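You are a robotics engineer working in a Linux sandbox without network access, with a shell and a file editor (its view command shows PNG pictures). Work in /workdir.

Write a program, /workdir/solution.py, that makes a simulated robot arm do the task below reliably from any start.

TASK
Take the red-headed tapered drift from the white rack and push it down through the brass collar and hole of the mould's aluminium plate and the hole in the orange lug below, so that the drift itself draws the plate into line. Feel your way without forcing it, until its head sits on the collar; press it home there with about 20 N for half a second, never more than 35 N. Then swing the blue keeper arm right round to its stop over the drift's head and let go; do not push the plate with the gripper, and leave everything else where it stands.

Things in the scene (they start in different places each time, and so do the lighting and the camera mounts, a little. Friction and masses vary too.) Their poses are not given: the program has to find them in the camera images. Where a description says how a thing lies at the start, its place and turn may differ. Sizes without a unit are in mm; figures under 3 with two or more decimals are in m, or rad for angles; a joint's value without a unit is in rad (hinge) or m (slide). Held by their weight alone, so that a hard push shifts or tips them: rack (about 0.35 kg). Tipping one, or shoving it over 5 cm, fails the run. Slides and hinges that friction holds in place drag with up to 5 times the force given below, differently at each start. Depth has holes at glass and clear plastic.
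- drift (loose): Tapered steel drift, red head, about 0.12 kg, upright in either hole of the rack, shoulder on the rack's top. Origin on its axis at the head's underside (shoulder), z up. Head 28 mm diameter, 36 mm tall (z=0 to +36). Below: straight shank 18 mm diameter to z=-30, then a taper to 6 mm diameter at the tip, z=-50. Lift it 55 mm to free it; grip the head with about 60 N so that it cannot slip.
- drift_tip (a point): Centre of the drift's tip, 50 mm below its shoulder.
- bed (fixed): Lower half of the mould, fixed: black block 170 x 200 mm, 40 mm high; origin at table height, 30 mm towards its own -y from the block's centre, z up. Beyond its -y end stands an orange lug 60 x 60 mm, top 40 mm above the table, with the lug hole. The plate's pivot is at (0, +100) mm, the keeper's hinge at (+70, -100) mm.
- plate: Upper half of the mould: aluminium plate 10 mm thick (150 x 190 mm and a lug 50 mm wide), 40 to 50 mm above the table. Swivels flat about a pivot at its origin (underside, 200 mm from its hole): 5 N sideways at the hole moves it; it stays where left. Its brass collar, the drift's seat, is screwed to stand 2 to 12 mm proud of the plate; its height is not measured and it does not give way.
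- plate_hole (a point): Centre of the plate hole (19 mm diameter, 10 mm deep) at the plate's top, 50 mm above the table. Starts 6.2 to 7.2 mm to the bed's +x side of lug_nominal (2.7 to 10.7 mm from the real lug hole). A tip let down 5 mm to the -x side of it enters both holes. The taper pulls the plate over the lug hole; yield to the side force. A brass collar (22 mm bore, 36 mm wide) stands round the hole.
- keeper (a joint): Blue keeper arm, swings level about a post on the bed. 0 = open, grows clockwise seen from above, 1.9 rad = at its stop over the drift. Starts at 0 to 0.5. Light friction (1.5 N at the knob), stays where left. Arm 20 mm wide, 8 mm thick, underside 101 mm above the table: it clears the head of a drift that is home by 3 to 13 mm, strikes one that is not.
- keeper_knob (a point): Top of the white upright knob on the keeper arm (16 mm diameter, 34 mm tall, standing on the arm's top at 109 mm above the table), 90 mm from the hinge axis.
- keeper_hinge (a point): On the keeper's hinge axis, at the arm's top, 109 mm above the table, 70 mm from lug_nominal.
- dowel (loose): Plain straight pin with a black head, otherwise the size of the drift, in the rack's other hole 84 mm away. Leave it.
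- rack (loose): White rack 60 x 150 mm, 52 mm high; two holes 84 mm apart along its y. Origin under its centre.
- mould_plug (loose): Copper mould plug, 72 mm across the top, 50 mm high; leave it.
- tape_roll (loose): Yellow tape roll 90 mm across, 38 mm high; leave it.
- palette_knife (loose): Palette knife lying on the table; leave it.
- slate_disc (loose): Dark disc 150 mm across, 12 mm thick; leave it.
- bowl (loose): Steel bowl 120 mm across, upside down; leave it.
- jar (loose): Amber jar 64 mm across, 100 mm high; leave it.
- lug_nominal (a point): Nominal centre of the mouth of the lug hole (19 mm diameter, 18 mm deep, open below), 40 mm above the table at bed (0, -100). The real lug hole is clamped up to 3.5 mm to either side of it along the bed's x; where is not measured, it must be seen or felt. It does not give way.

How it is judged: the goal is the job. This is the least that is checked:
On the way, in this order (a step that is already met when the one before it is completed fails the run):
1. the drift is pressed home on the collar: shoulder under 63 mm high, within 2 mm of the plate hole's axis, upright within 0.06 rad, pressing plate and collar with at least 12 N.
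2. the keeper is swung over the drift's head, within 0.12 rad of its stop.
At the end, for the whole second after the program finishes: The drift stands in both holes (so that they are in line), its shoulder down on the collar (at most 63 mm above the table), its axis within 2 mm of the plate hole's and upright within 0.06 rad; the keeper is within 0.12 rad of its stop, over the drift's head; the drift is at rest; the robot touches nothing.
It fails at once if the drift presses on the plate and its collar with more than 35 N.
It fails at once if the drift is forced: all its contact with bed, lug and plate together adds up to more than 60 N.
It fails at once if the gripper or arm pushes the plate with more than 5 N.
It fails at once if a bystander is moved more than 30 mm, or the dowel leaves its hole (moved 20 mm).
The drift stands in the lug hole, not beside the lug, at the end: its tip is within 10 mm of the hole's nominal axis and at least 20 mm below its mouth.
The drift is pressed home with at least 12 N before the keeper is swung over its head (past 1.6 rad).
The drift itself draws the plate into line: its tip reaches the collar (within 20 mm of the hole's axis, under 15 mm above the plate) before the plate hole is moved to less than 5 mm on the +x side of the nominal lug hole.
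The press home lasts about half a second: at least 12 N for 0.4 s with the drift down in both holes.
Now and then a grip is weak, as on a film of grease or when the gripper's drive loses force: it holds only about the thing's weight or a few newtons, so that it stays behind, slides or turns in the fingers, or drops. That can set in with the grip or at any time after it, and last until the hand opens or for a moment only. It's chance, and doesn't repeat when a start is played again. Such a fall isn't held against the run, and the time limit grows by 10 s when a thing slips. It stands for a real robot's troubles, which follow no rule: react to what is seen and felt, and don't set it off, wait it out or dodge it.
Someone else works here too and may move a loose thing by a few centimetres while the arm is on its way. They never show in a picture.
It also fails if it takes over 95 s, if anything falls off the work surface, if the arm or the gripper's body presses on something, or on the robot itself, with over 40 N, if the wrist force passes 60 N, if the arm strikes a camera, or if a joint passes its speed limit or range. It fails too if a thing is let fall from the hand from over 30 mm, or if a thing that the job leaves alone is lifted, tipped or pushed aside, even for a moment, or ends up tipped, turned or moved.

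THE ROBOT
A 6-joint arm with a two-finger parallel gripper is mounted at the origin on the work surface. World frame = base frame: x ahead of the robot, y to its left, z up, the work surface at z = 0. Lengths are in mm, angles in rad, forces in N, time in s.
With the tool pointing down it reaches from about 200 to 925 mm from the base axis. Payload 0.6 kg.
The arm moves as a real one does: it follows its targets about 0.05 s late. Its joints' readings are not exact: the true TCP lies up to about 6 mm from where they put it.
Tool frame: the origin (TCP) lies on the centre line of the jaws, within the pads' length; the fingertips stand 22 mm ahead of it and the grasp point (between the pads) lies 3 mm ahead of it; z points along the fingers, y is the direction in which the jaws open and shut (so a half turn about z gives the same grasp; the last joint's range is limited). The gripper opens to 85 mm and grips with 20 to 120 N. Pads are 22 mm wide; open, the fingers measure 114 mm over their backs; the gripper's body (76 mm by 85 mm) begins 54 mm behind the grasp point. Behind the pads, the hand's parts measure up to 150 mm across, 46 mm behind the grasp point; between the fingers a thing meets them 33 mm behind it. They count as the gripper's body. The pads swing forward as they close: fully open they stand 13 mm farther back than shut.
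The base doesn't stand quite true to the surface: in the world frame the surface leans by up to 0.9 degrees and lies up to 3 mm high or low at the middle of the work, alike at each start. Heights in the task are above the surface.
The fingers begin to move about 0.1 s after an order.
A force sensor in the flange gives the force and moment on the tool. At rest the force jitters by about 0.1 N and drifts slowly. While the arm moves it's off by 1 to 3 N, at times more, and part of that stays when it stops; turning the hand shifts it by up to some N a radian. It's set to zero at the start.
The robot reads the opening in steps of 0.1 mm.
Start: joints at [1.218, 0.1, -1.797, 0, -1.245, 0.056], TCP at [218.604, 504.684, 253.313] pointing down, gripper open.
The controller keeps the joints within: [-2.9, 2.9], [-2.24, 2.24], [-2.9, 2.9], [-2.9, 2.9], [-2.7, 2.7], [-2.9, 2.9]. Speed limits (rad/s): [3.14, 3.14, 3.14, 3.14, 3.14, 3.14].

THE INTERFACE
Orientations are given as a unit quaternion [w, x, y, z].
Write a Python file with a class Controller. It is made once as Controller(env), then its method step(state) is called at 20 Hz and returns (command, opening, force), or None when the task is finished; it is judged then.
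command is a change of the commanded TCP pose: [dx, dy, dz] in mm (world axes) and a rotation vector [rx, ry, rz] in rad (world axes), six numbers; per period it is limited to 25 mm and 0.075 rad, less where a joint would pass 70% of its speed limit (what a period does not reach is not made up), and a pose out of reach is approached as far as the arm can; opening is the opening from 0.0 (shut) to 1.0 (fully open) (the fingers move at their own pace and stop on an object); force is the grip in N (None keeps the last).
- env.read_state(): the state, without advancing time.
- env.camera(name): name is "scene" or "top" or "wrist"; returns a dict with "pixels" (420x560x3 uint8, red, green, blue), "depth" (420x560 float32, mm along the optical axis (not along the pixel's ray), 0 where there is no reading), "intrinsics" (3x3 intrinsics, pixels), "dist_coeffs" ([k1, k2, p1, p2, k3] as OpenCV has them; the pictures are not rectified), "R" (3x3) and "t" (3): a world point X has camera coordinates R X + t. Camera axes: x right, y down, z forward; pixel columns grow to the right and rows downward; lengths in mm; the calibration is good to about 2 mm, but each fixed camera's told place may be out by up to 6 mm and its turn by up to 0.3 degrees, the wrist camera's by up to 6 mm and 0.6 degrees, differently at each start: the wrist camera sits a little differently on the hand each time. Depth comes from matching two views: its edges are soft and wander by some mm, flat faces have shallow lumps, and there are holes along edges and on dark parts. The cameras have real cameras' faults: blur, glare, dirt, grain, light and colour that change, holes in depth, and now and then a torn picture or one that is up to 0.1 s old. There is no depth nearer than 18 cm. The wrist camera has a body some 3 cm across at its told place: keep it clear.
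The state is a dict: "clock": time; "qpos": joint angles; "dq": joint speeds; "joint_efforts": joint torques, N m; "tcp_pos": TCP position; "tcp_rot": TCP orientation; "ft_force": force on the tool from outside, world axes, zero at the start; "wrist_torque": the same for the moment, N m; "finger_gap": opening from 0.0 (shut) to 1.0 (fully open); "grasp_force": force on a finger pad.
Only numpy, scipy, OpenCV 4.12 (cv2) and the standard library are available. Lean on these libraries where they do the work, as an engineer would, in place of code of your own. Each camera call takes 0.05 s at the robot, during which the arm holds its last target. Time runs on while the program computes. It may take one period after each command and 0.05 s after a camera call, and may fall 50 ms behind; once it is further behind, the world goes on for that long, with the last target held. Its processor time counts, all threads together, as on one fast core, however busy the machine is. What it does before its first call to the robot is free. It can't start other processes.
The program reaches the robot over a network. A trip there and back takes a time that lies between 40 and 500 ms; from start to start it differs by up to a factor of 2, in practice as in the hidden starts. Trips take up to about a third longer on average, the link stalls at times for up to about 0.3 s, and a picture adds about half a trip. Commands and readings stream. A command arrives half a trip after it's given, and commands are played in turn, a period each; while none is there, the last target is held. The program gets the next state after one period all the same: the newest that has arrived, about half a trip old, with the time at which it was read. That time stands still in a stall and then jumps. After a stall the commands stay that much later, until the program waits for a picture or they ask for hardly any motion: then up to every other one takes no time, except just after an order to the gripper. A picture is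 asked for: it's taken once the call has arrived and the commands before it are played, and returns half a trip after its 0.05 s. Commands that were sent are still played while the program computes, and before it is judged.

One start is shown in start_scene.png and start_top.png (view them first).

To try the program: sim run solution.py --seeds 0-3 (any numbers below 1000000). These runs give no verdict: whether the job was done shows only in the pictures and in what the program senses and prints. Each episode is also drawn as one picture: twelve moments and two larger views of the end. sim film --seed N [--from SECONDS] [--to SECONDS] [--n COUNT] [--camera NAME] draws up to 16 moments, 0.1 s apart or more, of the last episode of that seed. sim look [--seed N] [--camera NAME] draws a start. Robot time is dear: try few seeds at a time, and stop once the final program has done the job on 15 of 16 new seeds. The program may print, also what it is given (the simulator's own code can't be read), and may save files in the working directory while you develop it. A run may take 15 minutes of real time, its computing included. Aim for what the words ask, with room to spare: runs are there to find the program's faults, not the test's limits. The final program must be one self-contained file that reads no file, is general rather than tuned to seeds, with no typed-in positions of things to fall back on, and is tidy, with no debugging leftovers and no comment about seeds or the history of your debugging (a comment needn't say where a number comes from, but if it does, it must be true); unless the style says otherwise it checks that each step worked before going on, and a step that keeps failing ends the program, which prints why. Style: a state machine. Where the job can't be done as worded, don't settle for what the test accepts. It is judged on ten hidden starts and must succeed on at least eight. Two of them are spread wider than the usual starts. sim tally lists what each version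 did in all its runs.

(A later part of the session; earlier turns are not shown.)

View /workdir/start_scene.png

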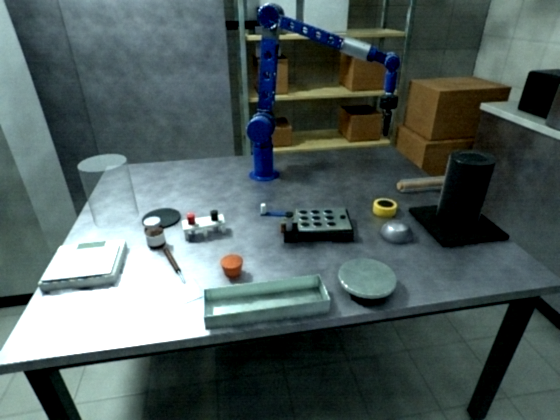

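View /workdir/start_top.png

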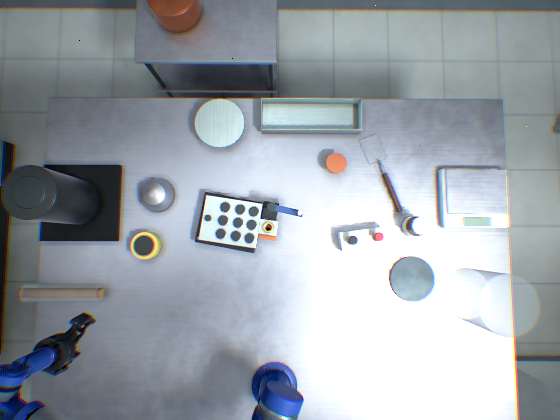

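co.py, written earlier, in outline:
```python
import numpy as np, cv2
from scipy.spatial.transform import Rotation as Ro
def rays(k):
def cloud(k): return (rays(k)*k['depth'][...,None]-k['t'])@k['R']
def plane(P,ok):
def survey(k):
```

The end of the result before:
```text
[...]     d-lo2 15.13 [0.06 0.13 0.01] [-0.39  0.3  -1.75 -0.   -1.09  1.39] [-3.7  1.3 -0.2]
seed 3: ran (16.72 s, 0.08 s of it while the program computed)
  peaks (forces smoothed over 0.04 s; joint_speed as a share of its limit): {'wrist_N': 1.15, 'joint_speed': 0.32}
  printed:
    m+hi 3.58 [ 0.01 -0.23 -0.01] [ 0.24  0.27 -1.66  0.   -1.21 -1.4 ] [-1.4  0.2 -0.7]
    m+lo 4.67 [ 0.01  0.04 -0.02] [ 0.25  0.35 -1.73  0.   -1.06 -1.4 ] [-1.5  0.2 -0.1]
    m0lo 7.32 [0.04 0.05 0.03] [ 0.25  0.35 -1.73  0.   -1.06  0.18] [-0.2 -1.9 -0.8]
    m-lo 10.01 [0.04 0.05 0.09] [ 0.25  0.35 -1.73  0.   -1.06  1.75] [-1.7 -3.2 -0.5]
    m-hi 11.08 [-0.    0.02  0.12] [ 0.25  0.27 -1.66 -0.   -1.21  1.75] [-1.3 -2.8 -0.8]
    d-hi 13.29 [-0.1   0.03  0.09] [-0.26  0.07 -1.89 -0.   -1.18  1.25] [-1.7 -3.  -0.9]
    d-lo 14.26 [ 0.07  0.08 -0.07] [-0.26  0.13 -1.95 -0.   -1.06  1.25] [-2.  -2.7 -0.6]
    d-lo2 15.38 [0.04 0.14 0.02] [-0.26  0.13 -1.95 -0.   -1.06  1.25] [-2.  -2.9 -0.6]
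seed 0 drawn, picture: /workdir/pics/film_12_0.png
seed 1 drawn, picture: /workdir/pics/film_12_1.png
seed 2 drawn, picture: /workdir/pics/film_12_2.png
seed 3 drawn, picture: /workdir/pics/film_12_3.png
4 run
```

```bash
cd /workdir; cat > v1.py <<'E'
import pickle,glob,cv2,numpy as np
from co import *
fs=sorted(glob.glob('d/p1*')); rows=[]
for f in fs:
    sh,_=pickle.load(open(f,'rb'))
    rows.append(np.hstack([sh[i][1]['pixels'][...,::-1] for i in (1,2,4,7)]))
cv2.imwrite('m.png',np.vstack(rows))
rows=[]
for f in fs[:2]:
    sh,_=pickle.load(open(f,'rb')); r=[]
    for i in (1,2,4,7):
        k=sh[i][1]; P=cloud(k)
        h=cv2.applyColorMap(np.clip((P[...,2]+20)*1.6,0,255).astype('u1'),cv2.COLORMAP_JET); h[k['depth']==0]=0
        r.append(h)
    rows.append(np.hstack(r))
cv2.imwrite('z.png',np.vstack(rows))
E
python3 v1.py
```

View /workdir/m.png

View /workdir/z.png

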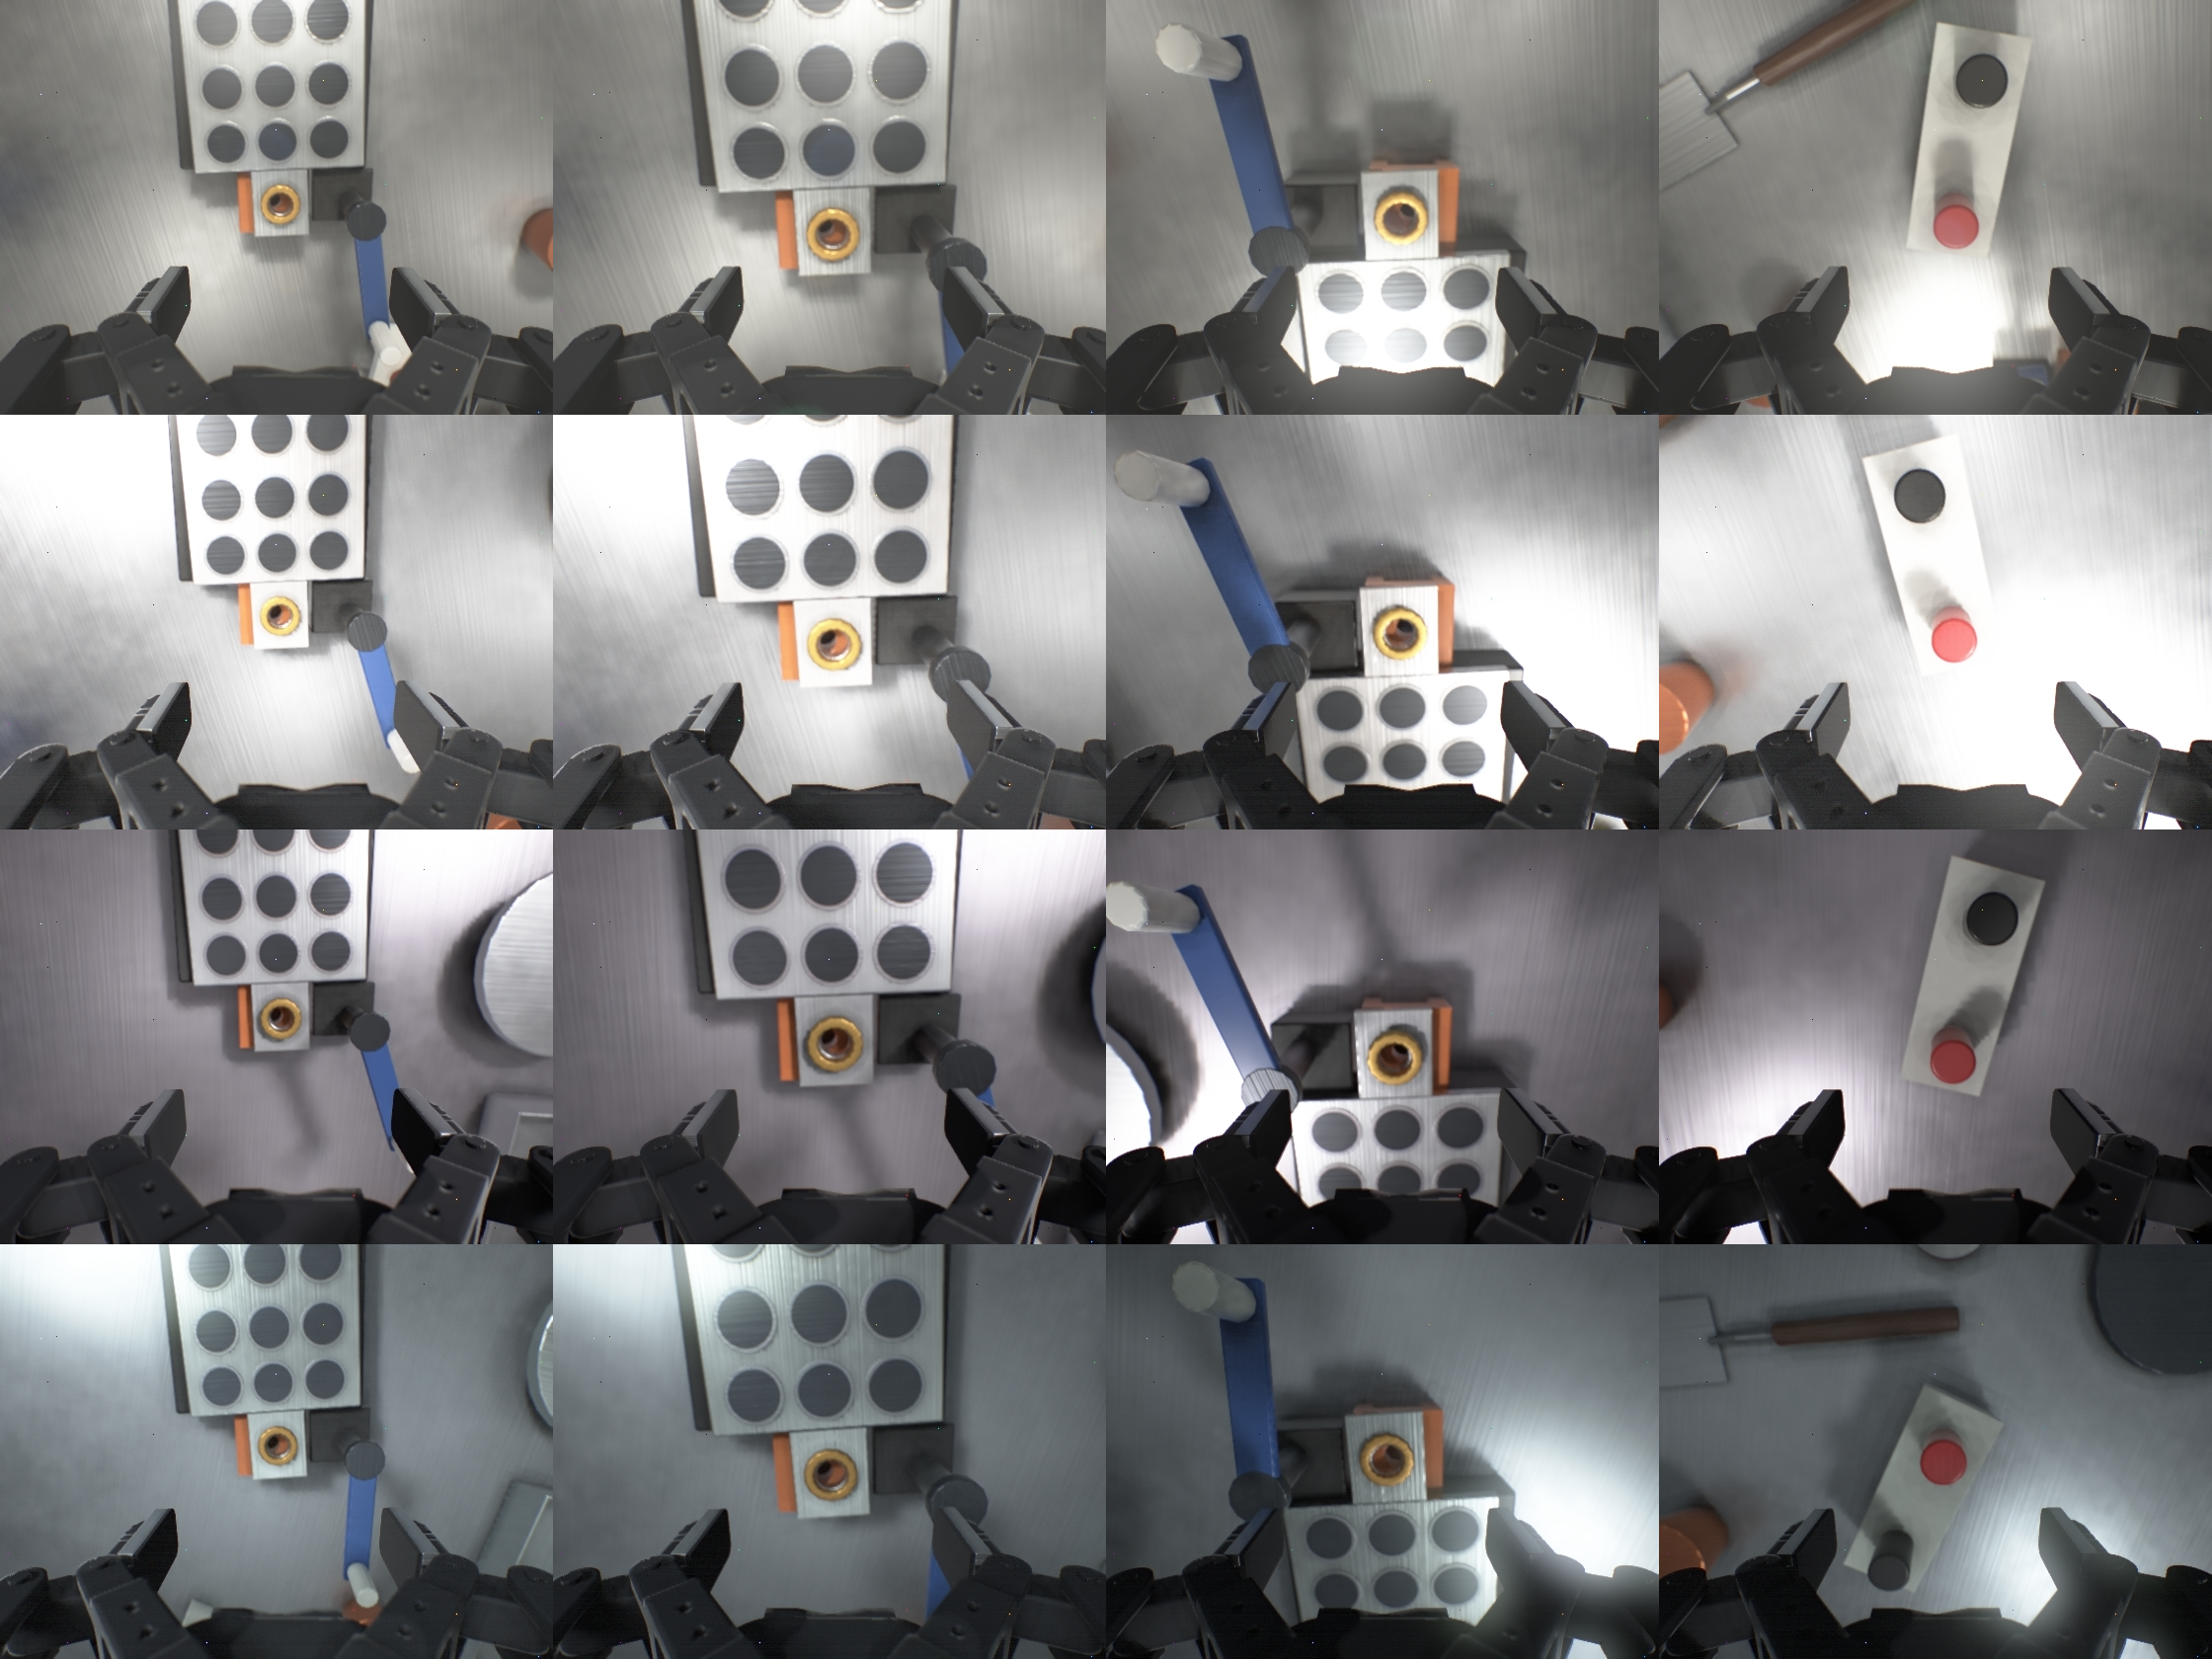

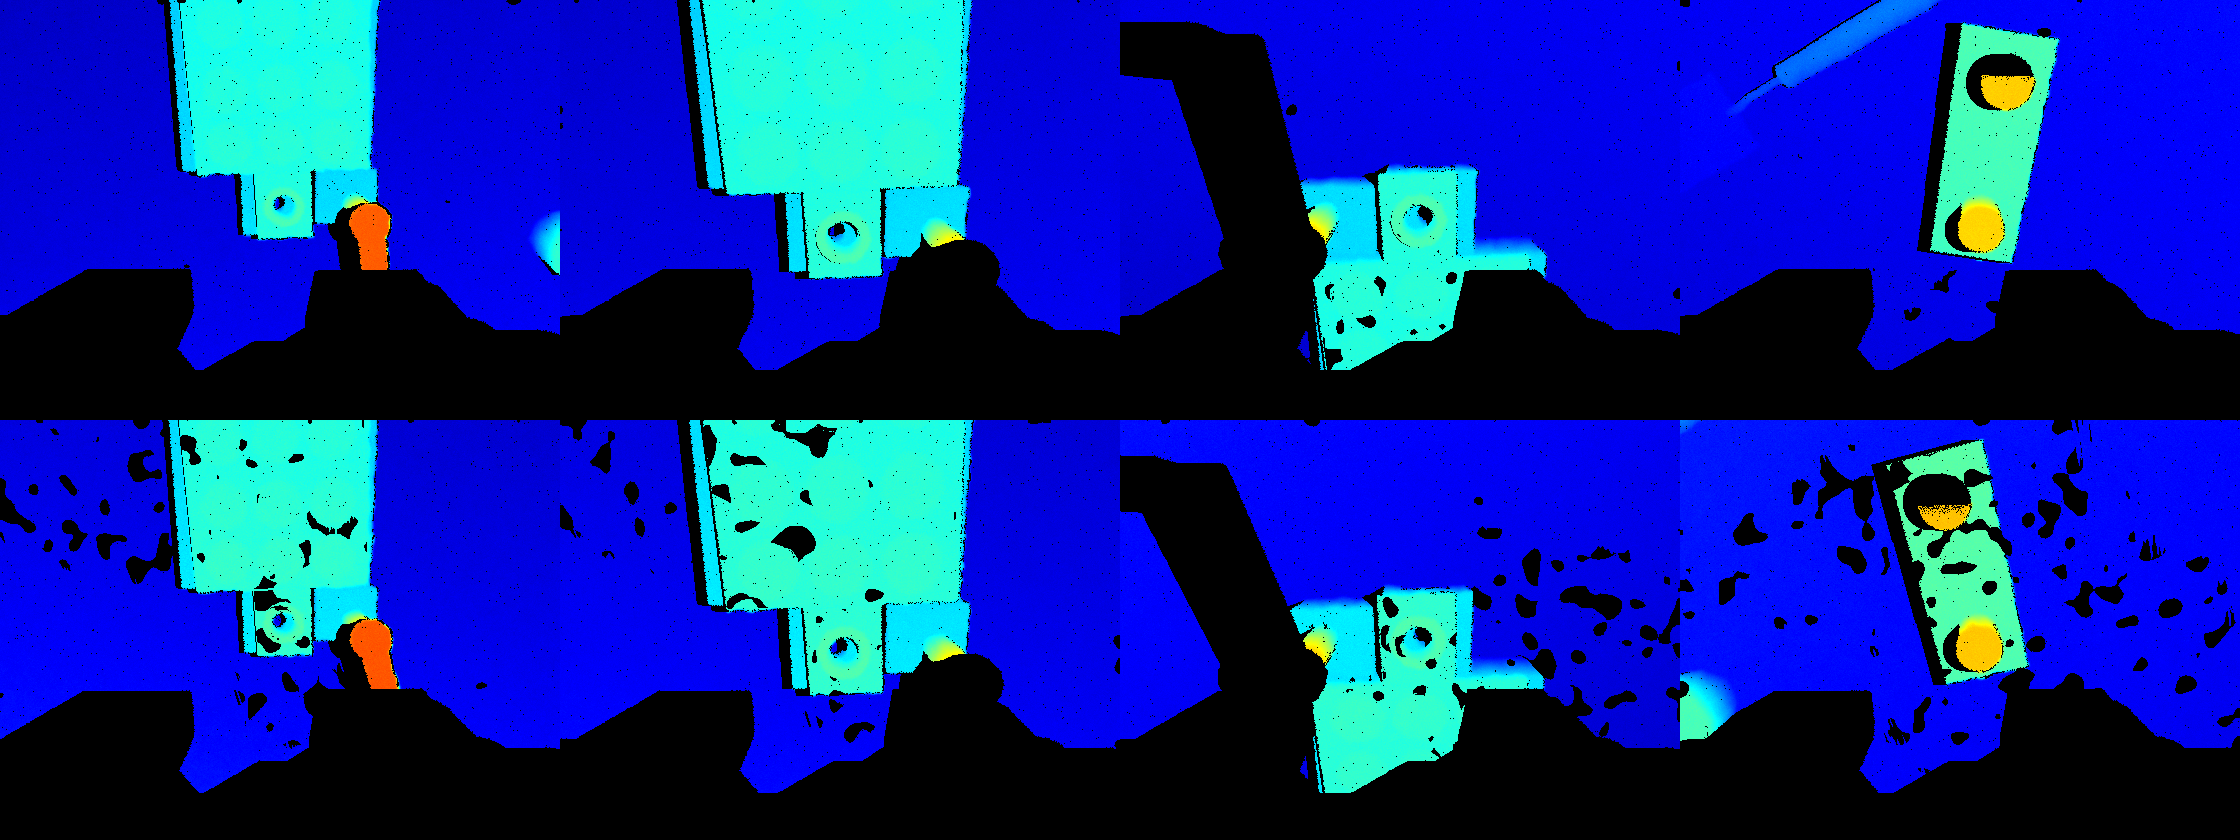

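```bash
cd /workdir; cat > v2.py <<'E'
import pickle,glob,cv2,numpy as np
from co import *
np.set_printoptions(precision=4,suppress=True)
fs=sorted(glob.glob('d/p1*')); rows=[]
for f in fs:
    sh,_=pickle.load(open(f,'rb'))
    rows.append(np.hstack([cv2.resize(sh[i][1]['pixels'][160:290,215:355,::-1],None,fx=3.5,fy=3.5,interpolation=cv2.INTER_CUBIC) for i in (2,3,4,7)]))
    print(f,sh[0][2][0])
    for i in range(1,8):
        k=sh[i][1]; P=cloud(k); ok=k['depth']>0
        c=plane(P,ok); H=P[...,2]-P[...,:2]@c[:2]-c[2]; tp=sh[i][2]['tcp_pos']
        m=ok&(abs(H)<5); m2=ok&(abs(H-51)<4)
        print(sh[i][0],c[:2],'z under tcp %.2f'%(c[:2]@tp[:2]+c[2]),'rms %.2f'%H[m].std(),'top %.2f'%np.median(H[m2]))
cv2.imwrite('m.png',np.vstack(rows))
E
python3 v2.py
```

View /workdir/m.png

```text
d/p1_11732.pkl [ 0.0082 -0.0099 -6.348 ]
m+hi [ 0.0013 -0.0159] z under tcp -4.80 rms 0.80 top 50.67
m+lo [ 0.0013 -0.0157] z under tcp -4.48 rms 0.72 top 50.61
m0lo [-0.0043 -0.0197] z under tcp -4.39 rms 0.77 top 50.42
m-lo [-0.0084 -0.0144] z under tcp -4.35 rms 0.74 top 50.43
m-hi [-0.0083 -0.0149] z under tcp -4.70 rms 0.82 top 50.58
d-hi [-0.0083 -0.0113] z under tcp -2.01 rms 0.99 top 51.99
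d-lo [-0.0082 -0.0118] z under tcp -1.80 rms 0.92 top 52.02
d/p1_21502.pkl [ 0.0053 -0.012  -1.4256]
m+hi [-0.0097 -0.0186] z under tcp -2.63 rms 0.79 top 50.57
m+lo [-0.0098 -0.0184] z under tcp -2.63 rms 0.72 top 50.42
m0lo [-0.0014 -0.0102] z under tcp -2.56 rms 0.74 top 50.28
m-lo [ 0.0069 -0.019 ] z under tcp -2.57 rms 0.74 top 50.28
m-hi [ 0.007  -0.0195] z under tcp -2.56 rms 0.81 top 50.43
d-hi [ 0.0041 -0.0128] z under tcp 0.67 rms 0.81 top 51.46
d-lo [ 0.0042 -0.0123] z under tcp 0.67 rms 0.74 top 51.83
d/p1_29121.pkl [ 0.0065 -0.0154  1.7756]
m+hi [-0.0058 -0.0215] z under tcp -1.97 rms 0.85 top 50.63
m+lo [-0.0062 -0.0213] z under tcp -1.86 rms 0.72 top 50.68
m0lo [-0.005  -0.0138] z under tcp -1.84 rms 0.75 top 50.55
m-lo [ 0.0025 -0.0151] z under tcp -1.86 rms 0.74 top 50.35
m-hi [ 0.0027 -0.0156] z under tcp -2.01 rms 0.83 top 50.50
d-hi [ 0.0006 -0.0107] z under tcp 0.63 rms 0.87 top 51.77
d-lo [ 0.0002 -0.0101] z under tcp 0.74 rms 0.74 top 52.03
d/p1_34365.pkl [ 0.0077 -0.0065 -9.9586]
m+hi [-0.0037 -0.0207] z under tcp -3.15 rms 0.87 top 50.66
m+lo [-0.0043 -0.0198] z under tcp -2.96 rms 0.72 top 50.55
m0lo [-0.0058 -0.0154] z under tcp -2.79 rms 0.78 top 50.45
m-lo [-0.0013 -0.0138] z under tcp -2.82 rms 0.73 top 50.36
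m-hi [-0.0011 -0.0145] z under tcp -3.06 rms 0.83 top 50.54
d-hi [-0.0018 -0.0092] z under tcp 0.36 rms 1.02 top 51.71
d-lo [-0.0015 -0.0086] z under tcp 0.46 rms 0.95 top 51.92
```

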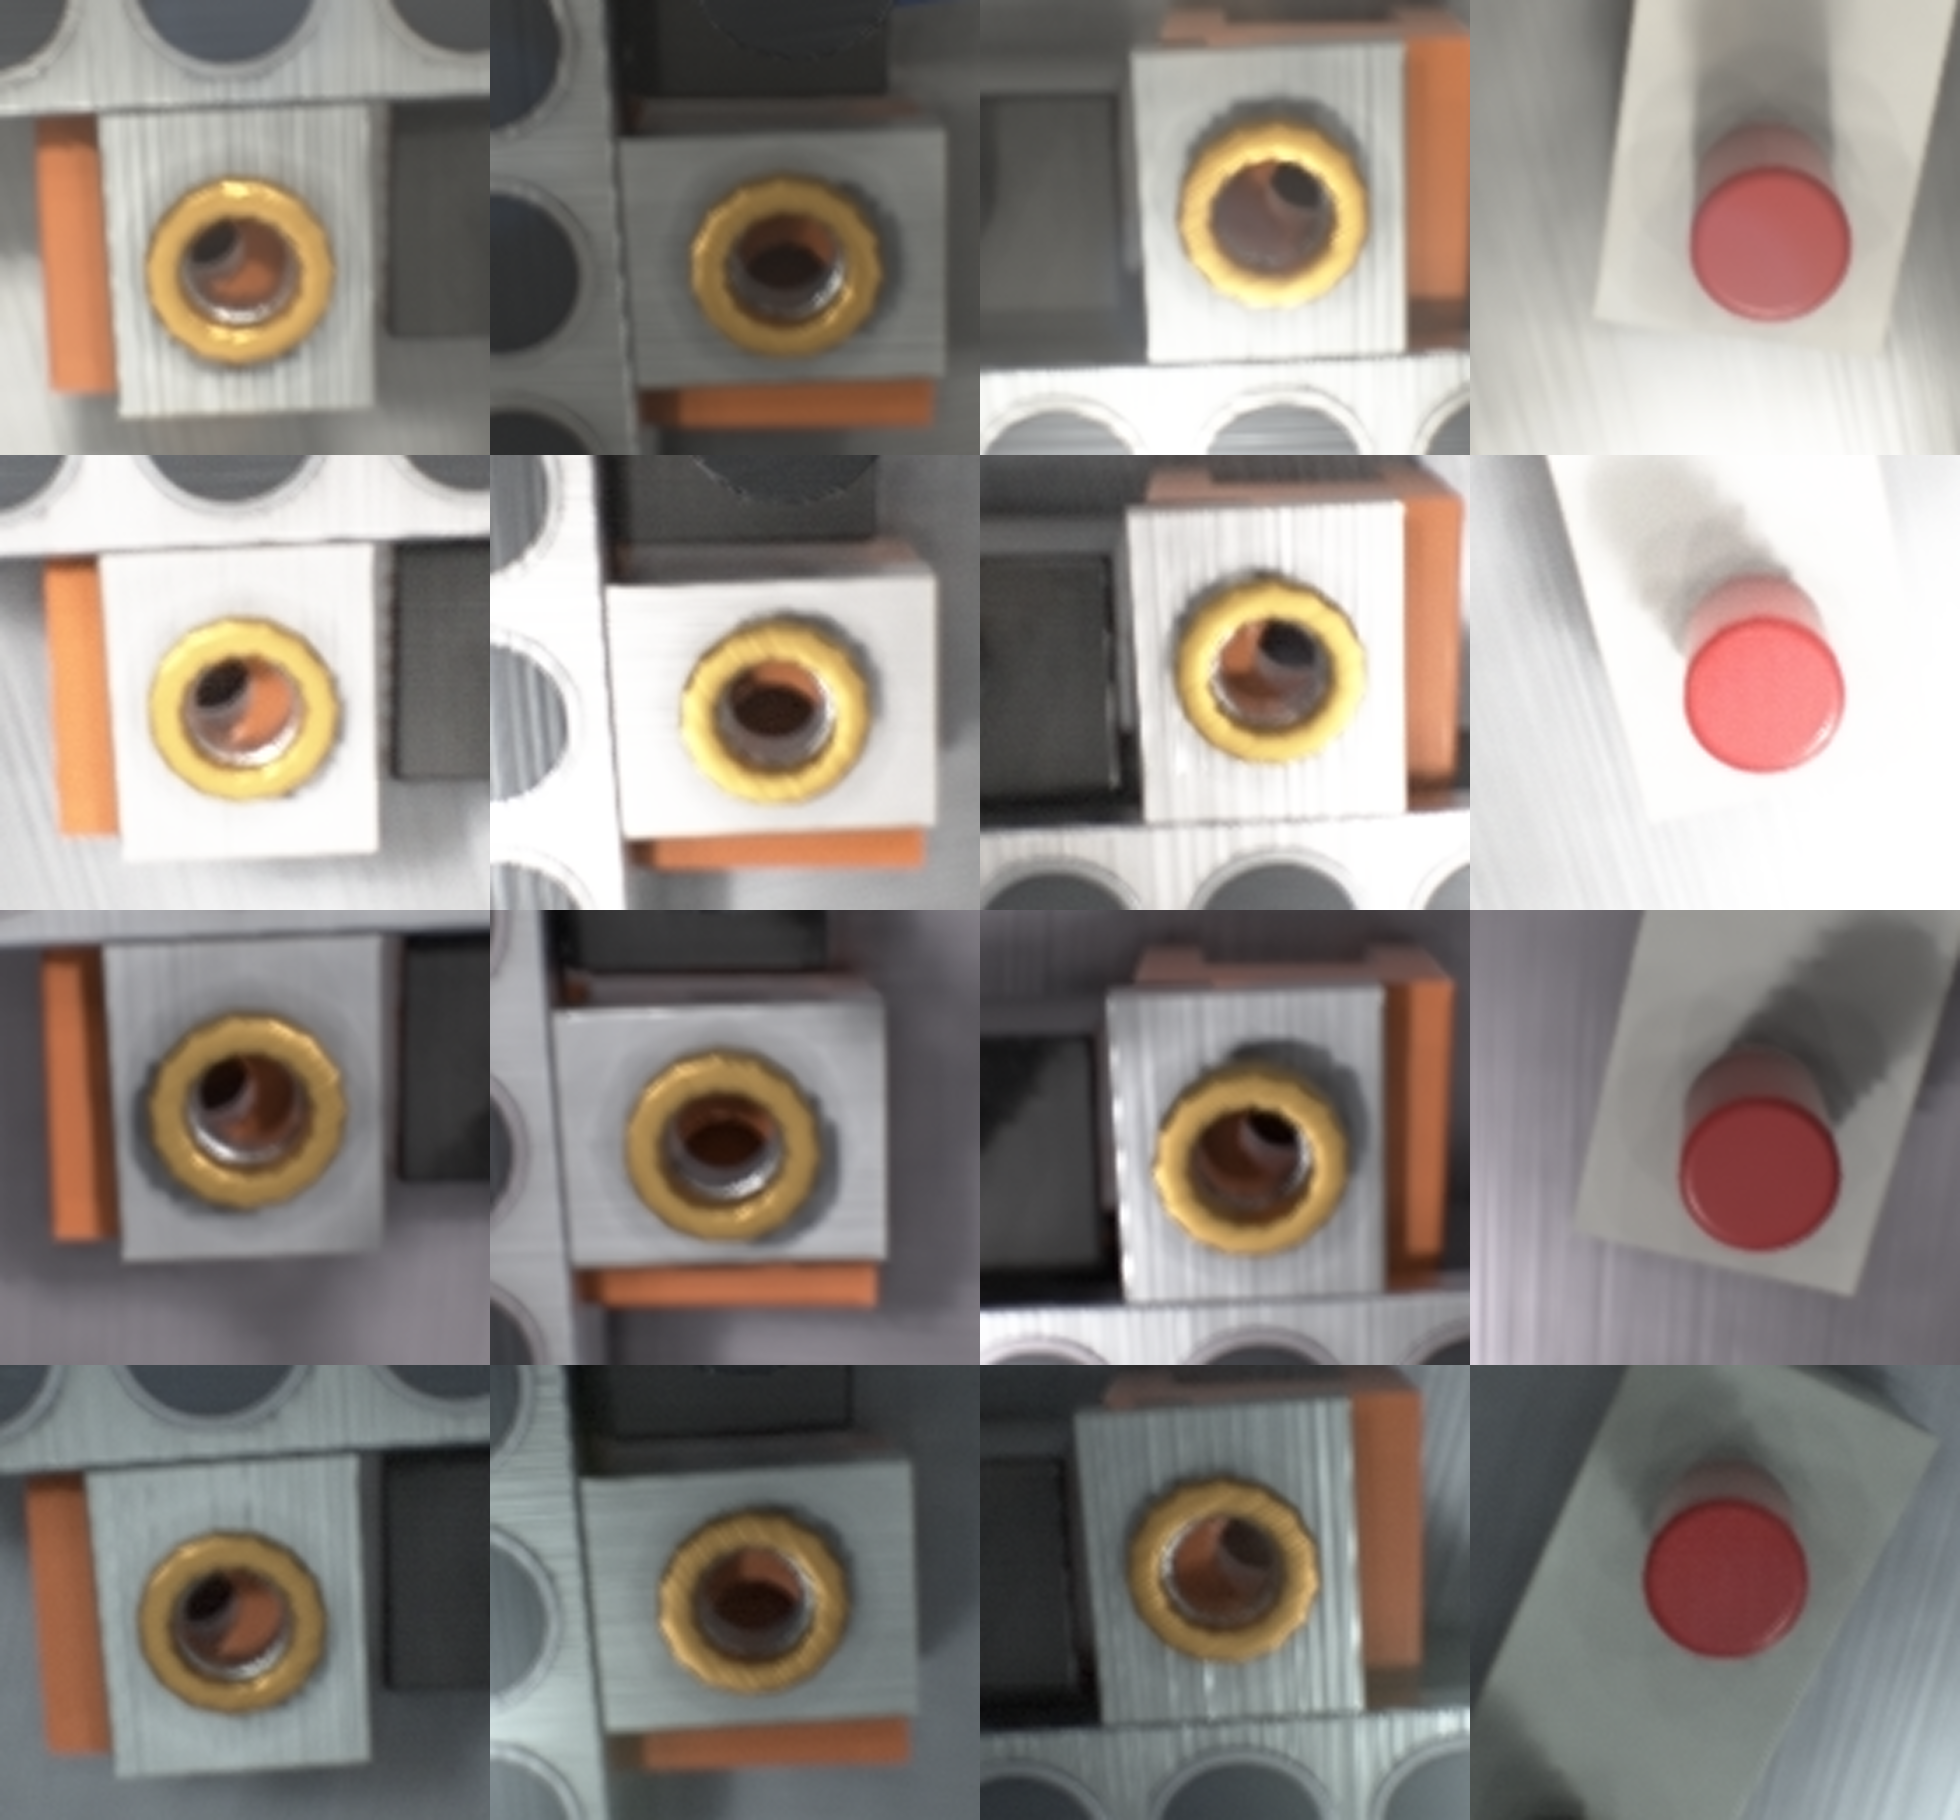

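```bash
cd /workdir; cat > probe2.py <<'E'
E
cat co.py | sed '/^if __name__/,$d' > probe2.py; sed -n '/^import pickle/,/def run/p' probe1.py >> probe2.py; cat >> probe2.py <<'E'
        k=s.env.camera('top'); c,(sc,a,x,y),(sr,dp)=survey(k)
        h=np.array([x,y])+np.array([[np.cos(a),-np.sin(a)],[np.sin(a),np.cos(a)]])@[6.7,-100]
        s.shots.append(('top',k,(c,a,h,dp)))
        for yaw in (a-np.pi/2,a+np.pi/2):
            r=down(yaw); p=np.r_[h,0]-r.apply([66.7,-4,0])+[0,0,172]
            yield from s.move(p,r,400,1.6)
            for i in range(2): yield from s.shot('m')
        pickle.dump((s.shots,s.log),open(f'/workdir/d/p2_{int(abs(k["t"][0])*1000)}.pkl','wb'))
E
sim run probe2.py --seeds 4-9 | grep -v drawn | head -30
cat > v3.py <<'E'
import pickle,glob,cv2,numpy as np
fs=sorted(glob.glob('d/p2*')); rows=[]
for f in fs:
    sh,_=pickle.load(open(f,'rb'))
    rows.append(np.vstack([cv2.resize(sh[i][1]['pixels'][70:165,225:345,::-1],None,fx=3,fy=3,interpolation=cv2.INTER_CUBIC) for i in (1,2,3,4)]))
cv2.imwrite('m.png',np.hstack(rows))
E
python3 v3.py
```

View /workdir/m.png

```text
seed 4: ran (9.76 s, 0.09 s of it while the program computed)
  peaks (forces smoothed over 0.04 s; joint_speed as a share of its limit): {'wrist_N': 52.95, 'joint_speed': 0.38}
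  printed:
    m 3.68 [-0.07 -0.27  0.18] [ 0.21  0.33 -1.69 -0.   -1.12  2.03] [7.4 5.9 0.5]
    m 4.36 [0.02 0.01 0.02] [ 0.21  0.33 -1.69 -0.   -1.12  2.03] [7.  5.8 0.7]
    m 7.93 [ -99.75 -250.04 -139.95] [-0.62  0.24 -2.21  1.06 -0.29  2.9 ] [-16.9  16.1  43.9]
    m 8.41 [ -99.75 -250.05 -139.95] [-0.62  0.24 -2.21  1.06 -0.29  2.9 ] [-16.8  16.1  43.9]
seed 5: ran (9.08 s, 0.09 s of it while the program computed)
  peaks (forces smoothed over 0.04 s; joint_speed as a share of its limit): {'wrist_N': 0.48, 'joint_speed': 0.49}
  printed:
    m 3.23 [ 0.   -0.15  0.17] [ 0.34 -0.05 -2.12  0.   -1.07  1.7 ] [ 4.3 -5.3  0.2]
    m 3.68 [-0.01  0.06  0.01] [ 0.34 -0.05 -2.12  0.   -1.07  1.7 ] [ 3.8 -5.4 -0.2]
    m 7.29 [ 0.04  0.11 -0.01] [ 0.05 -0.01 -2.07  0.   -1.07 -1.73] [-1.7 -1.1 -0.4]
    m 7.75 [ 0.03 -0.01 -0.01] [ 0.05 -0.01 -2.07  0.   -1.07 -1.73] [-1.6 -0.9 -0.5]
seed 6: ran (9.41 s, 0.1 s of it while the program computed)
  peaks (forces smoothed over 0.04 s; joint_speed as a share of its limit): {'wrist_N': 2.33, 'joint_speed': 0.49}
  printed:
    m 3.51 [0.07 0.23 0.02] [ 0.17 -0.02 -2.09  0.   -1.07  1.77] [-2.1 -9.4 -0.2]
    m 3.99 [0.09 0.17 0.03] [ 0.17 -0.02 -2.09 -0.   -1.07  1.77] [-2.1 -9.5 -0.3]
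    m 7.58 [-0.04 -0.04  0.02] [-0.12  0.   -2.07 -0.   -1.07 -1.65] [-1.9  0.5  0.5]
    m 8.07 [ 0.01 -0.05  0.02] [-0.12  0.   -2.07 -0.   -1.07 -1.65] [-1.8  0.5  0.6]
seed 7: ran (9.42 s, 0.09 s of it while the program computed)
  peaks (forces smoothed over 0.04 s; joint_speed as a share of its limit): {'wrist_N': 3.32, 'joint_speed': 0.4}
  printed:
    m 3.57 [-0.03  0.25  0.16] [ 0.13  0.32 -1.7   0.   -1.12  1.84] [-5.  -2.9  0.2]
    m 4.03 [-0.03  0.2   0.17] [ 0.13  0.32 -1.7  -0.   -1.12  1.84] [-4.9 -3.4  0.3]
    m 7.59 [-123.7  -237.42 -130.72] [-0.71  0.26 -2.13  0.9  -0.41  2.9 ] [-2.9  1.8  0.7]
    m 8.09 [-123.84 -237.32 -130.86] [-0.71  0.26 -2.13  0.9  -0.41  2.9 ] [-2.8  1.7  0.4]
seed 8: ran (9.2 s, 0.05 s of it while the program computed)
  peaks (forces smoothed over 0.04 s; joint_speed as a share of its limit): {'wrist_N': 2.67, 'joint_speed': 0.41}
```

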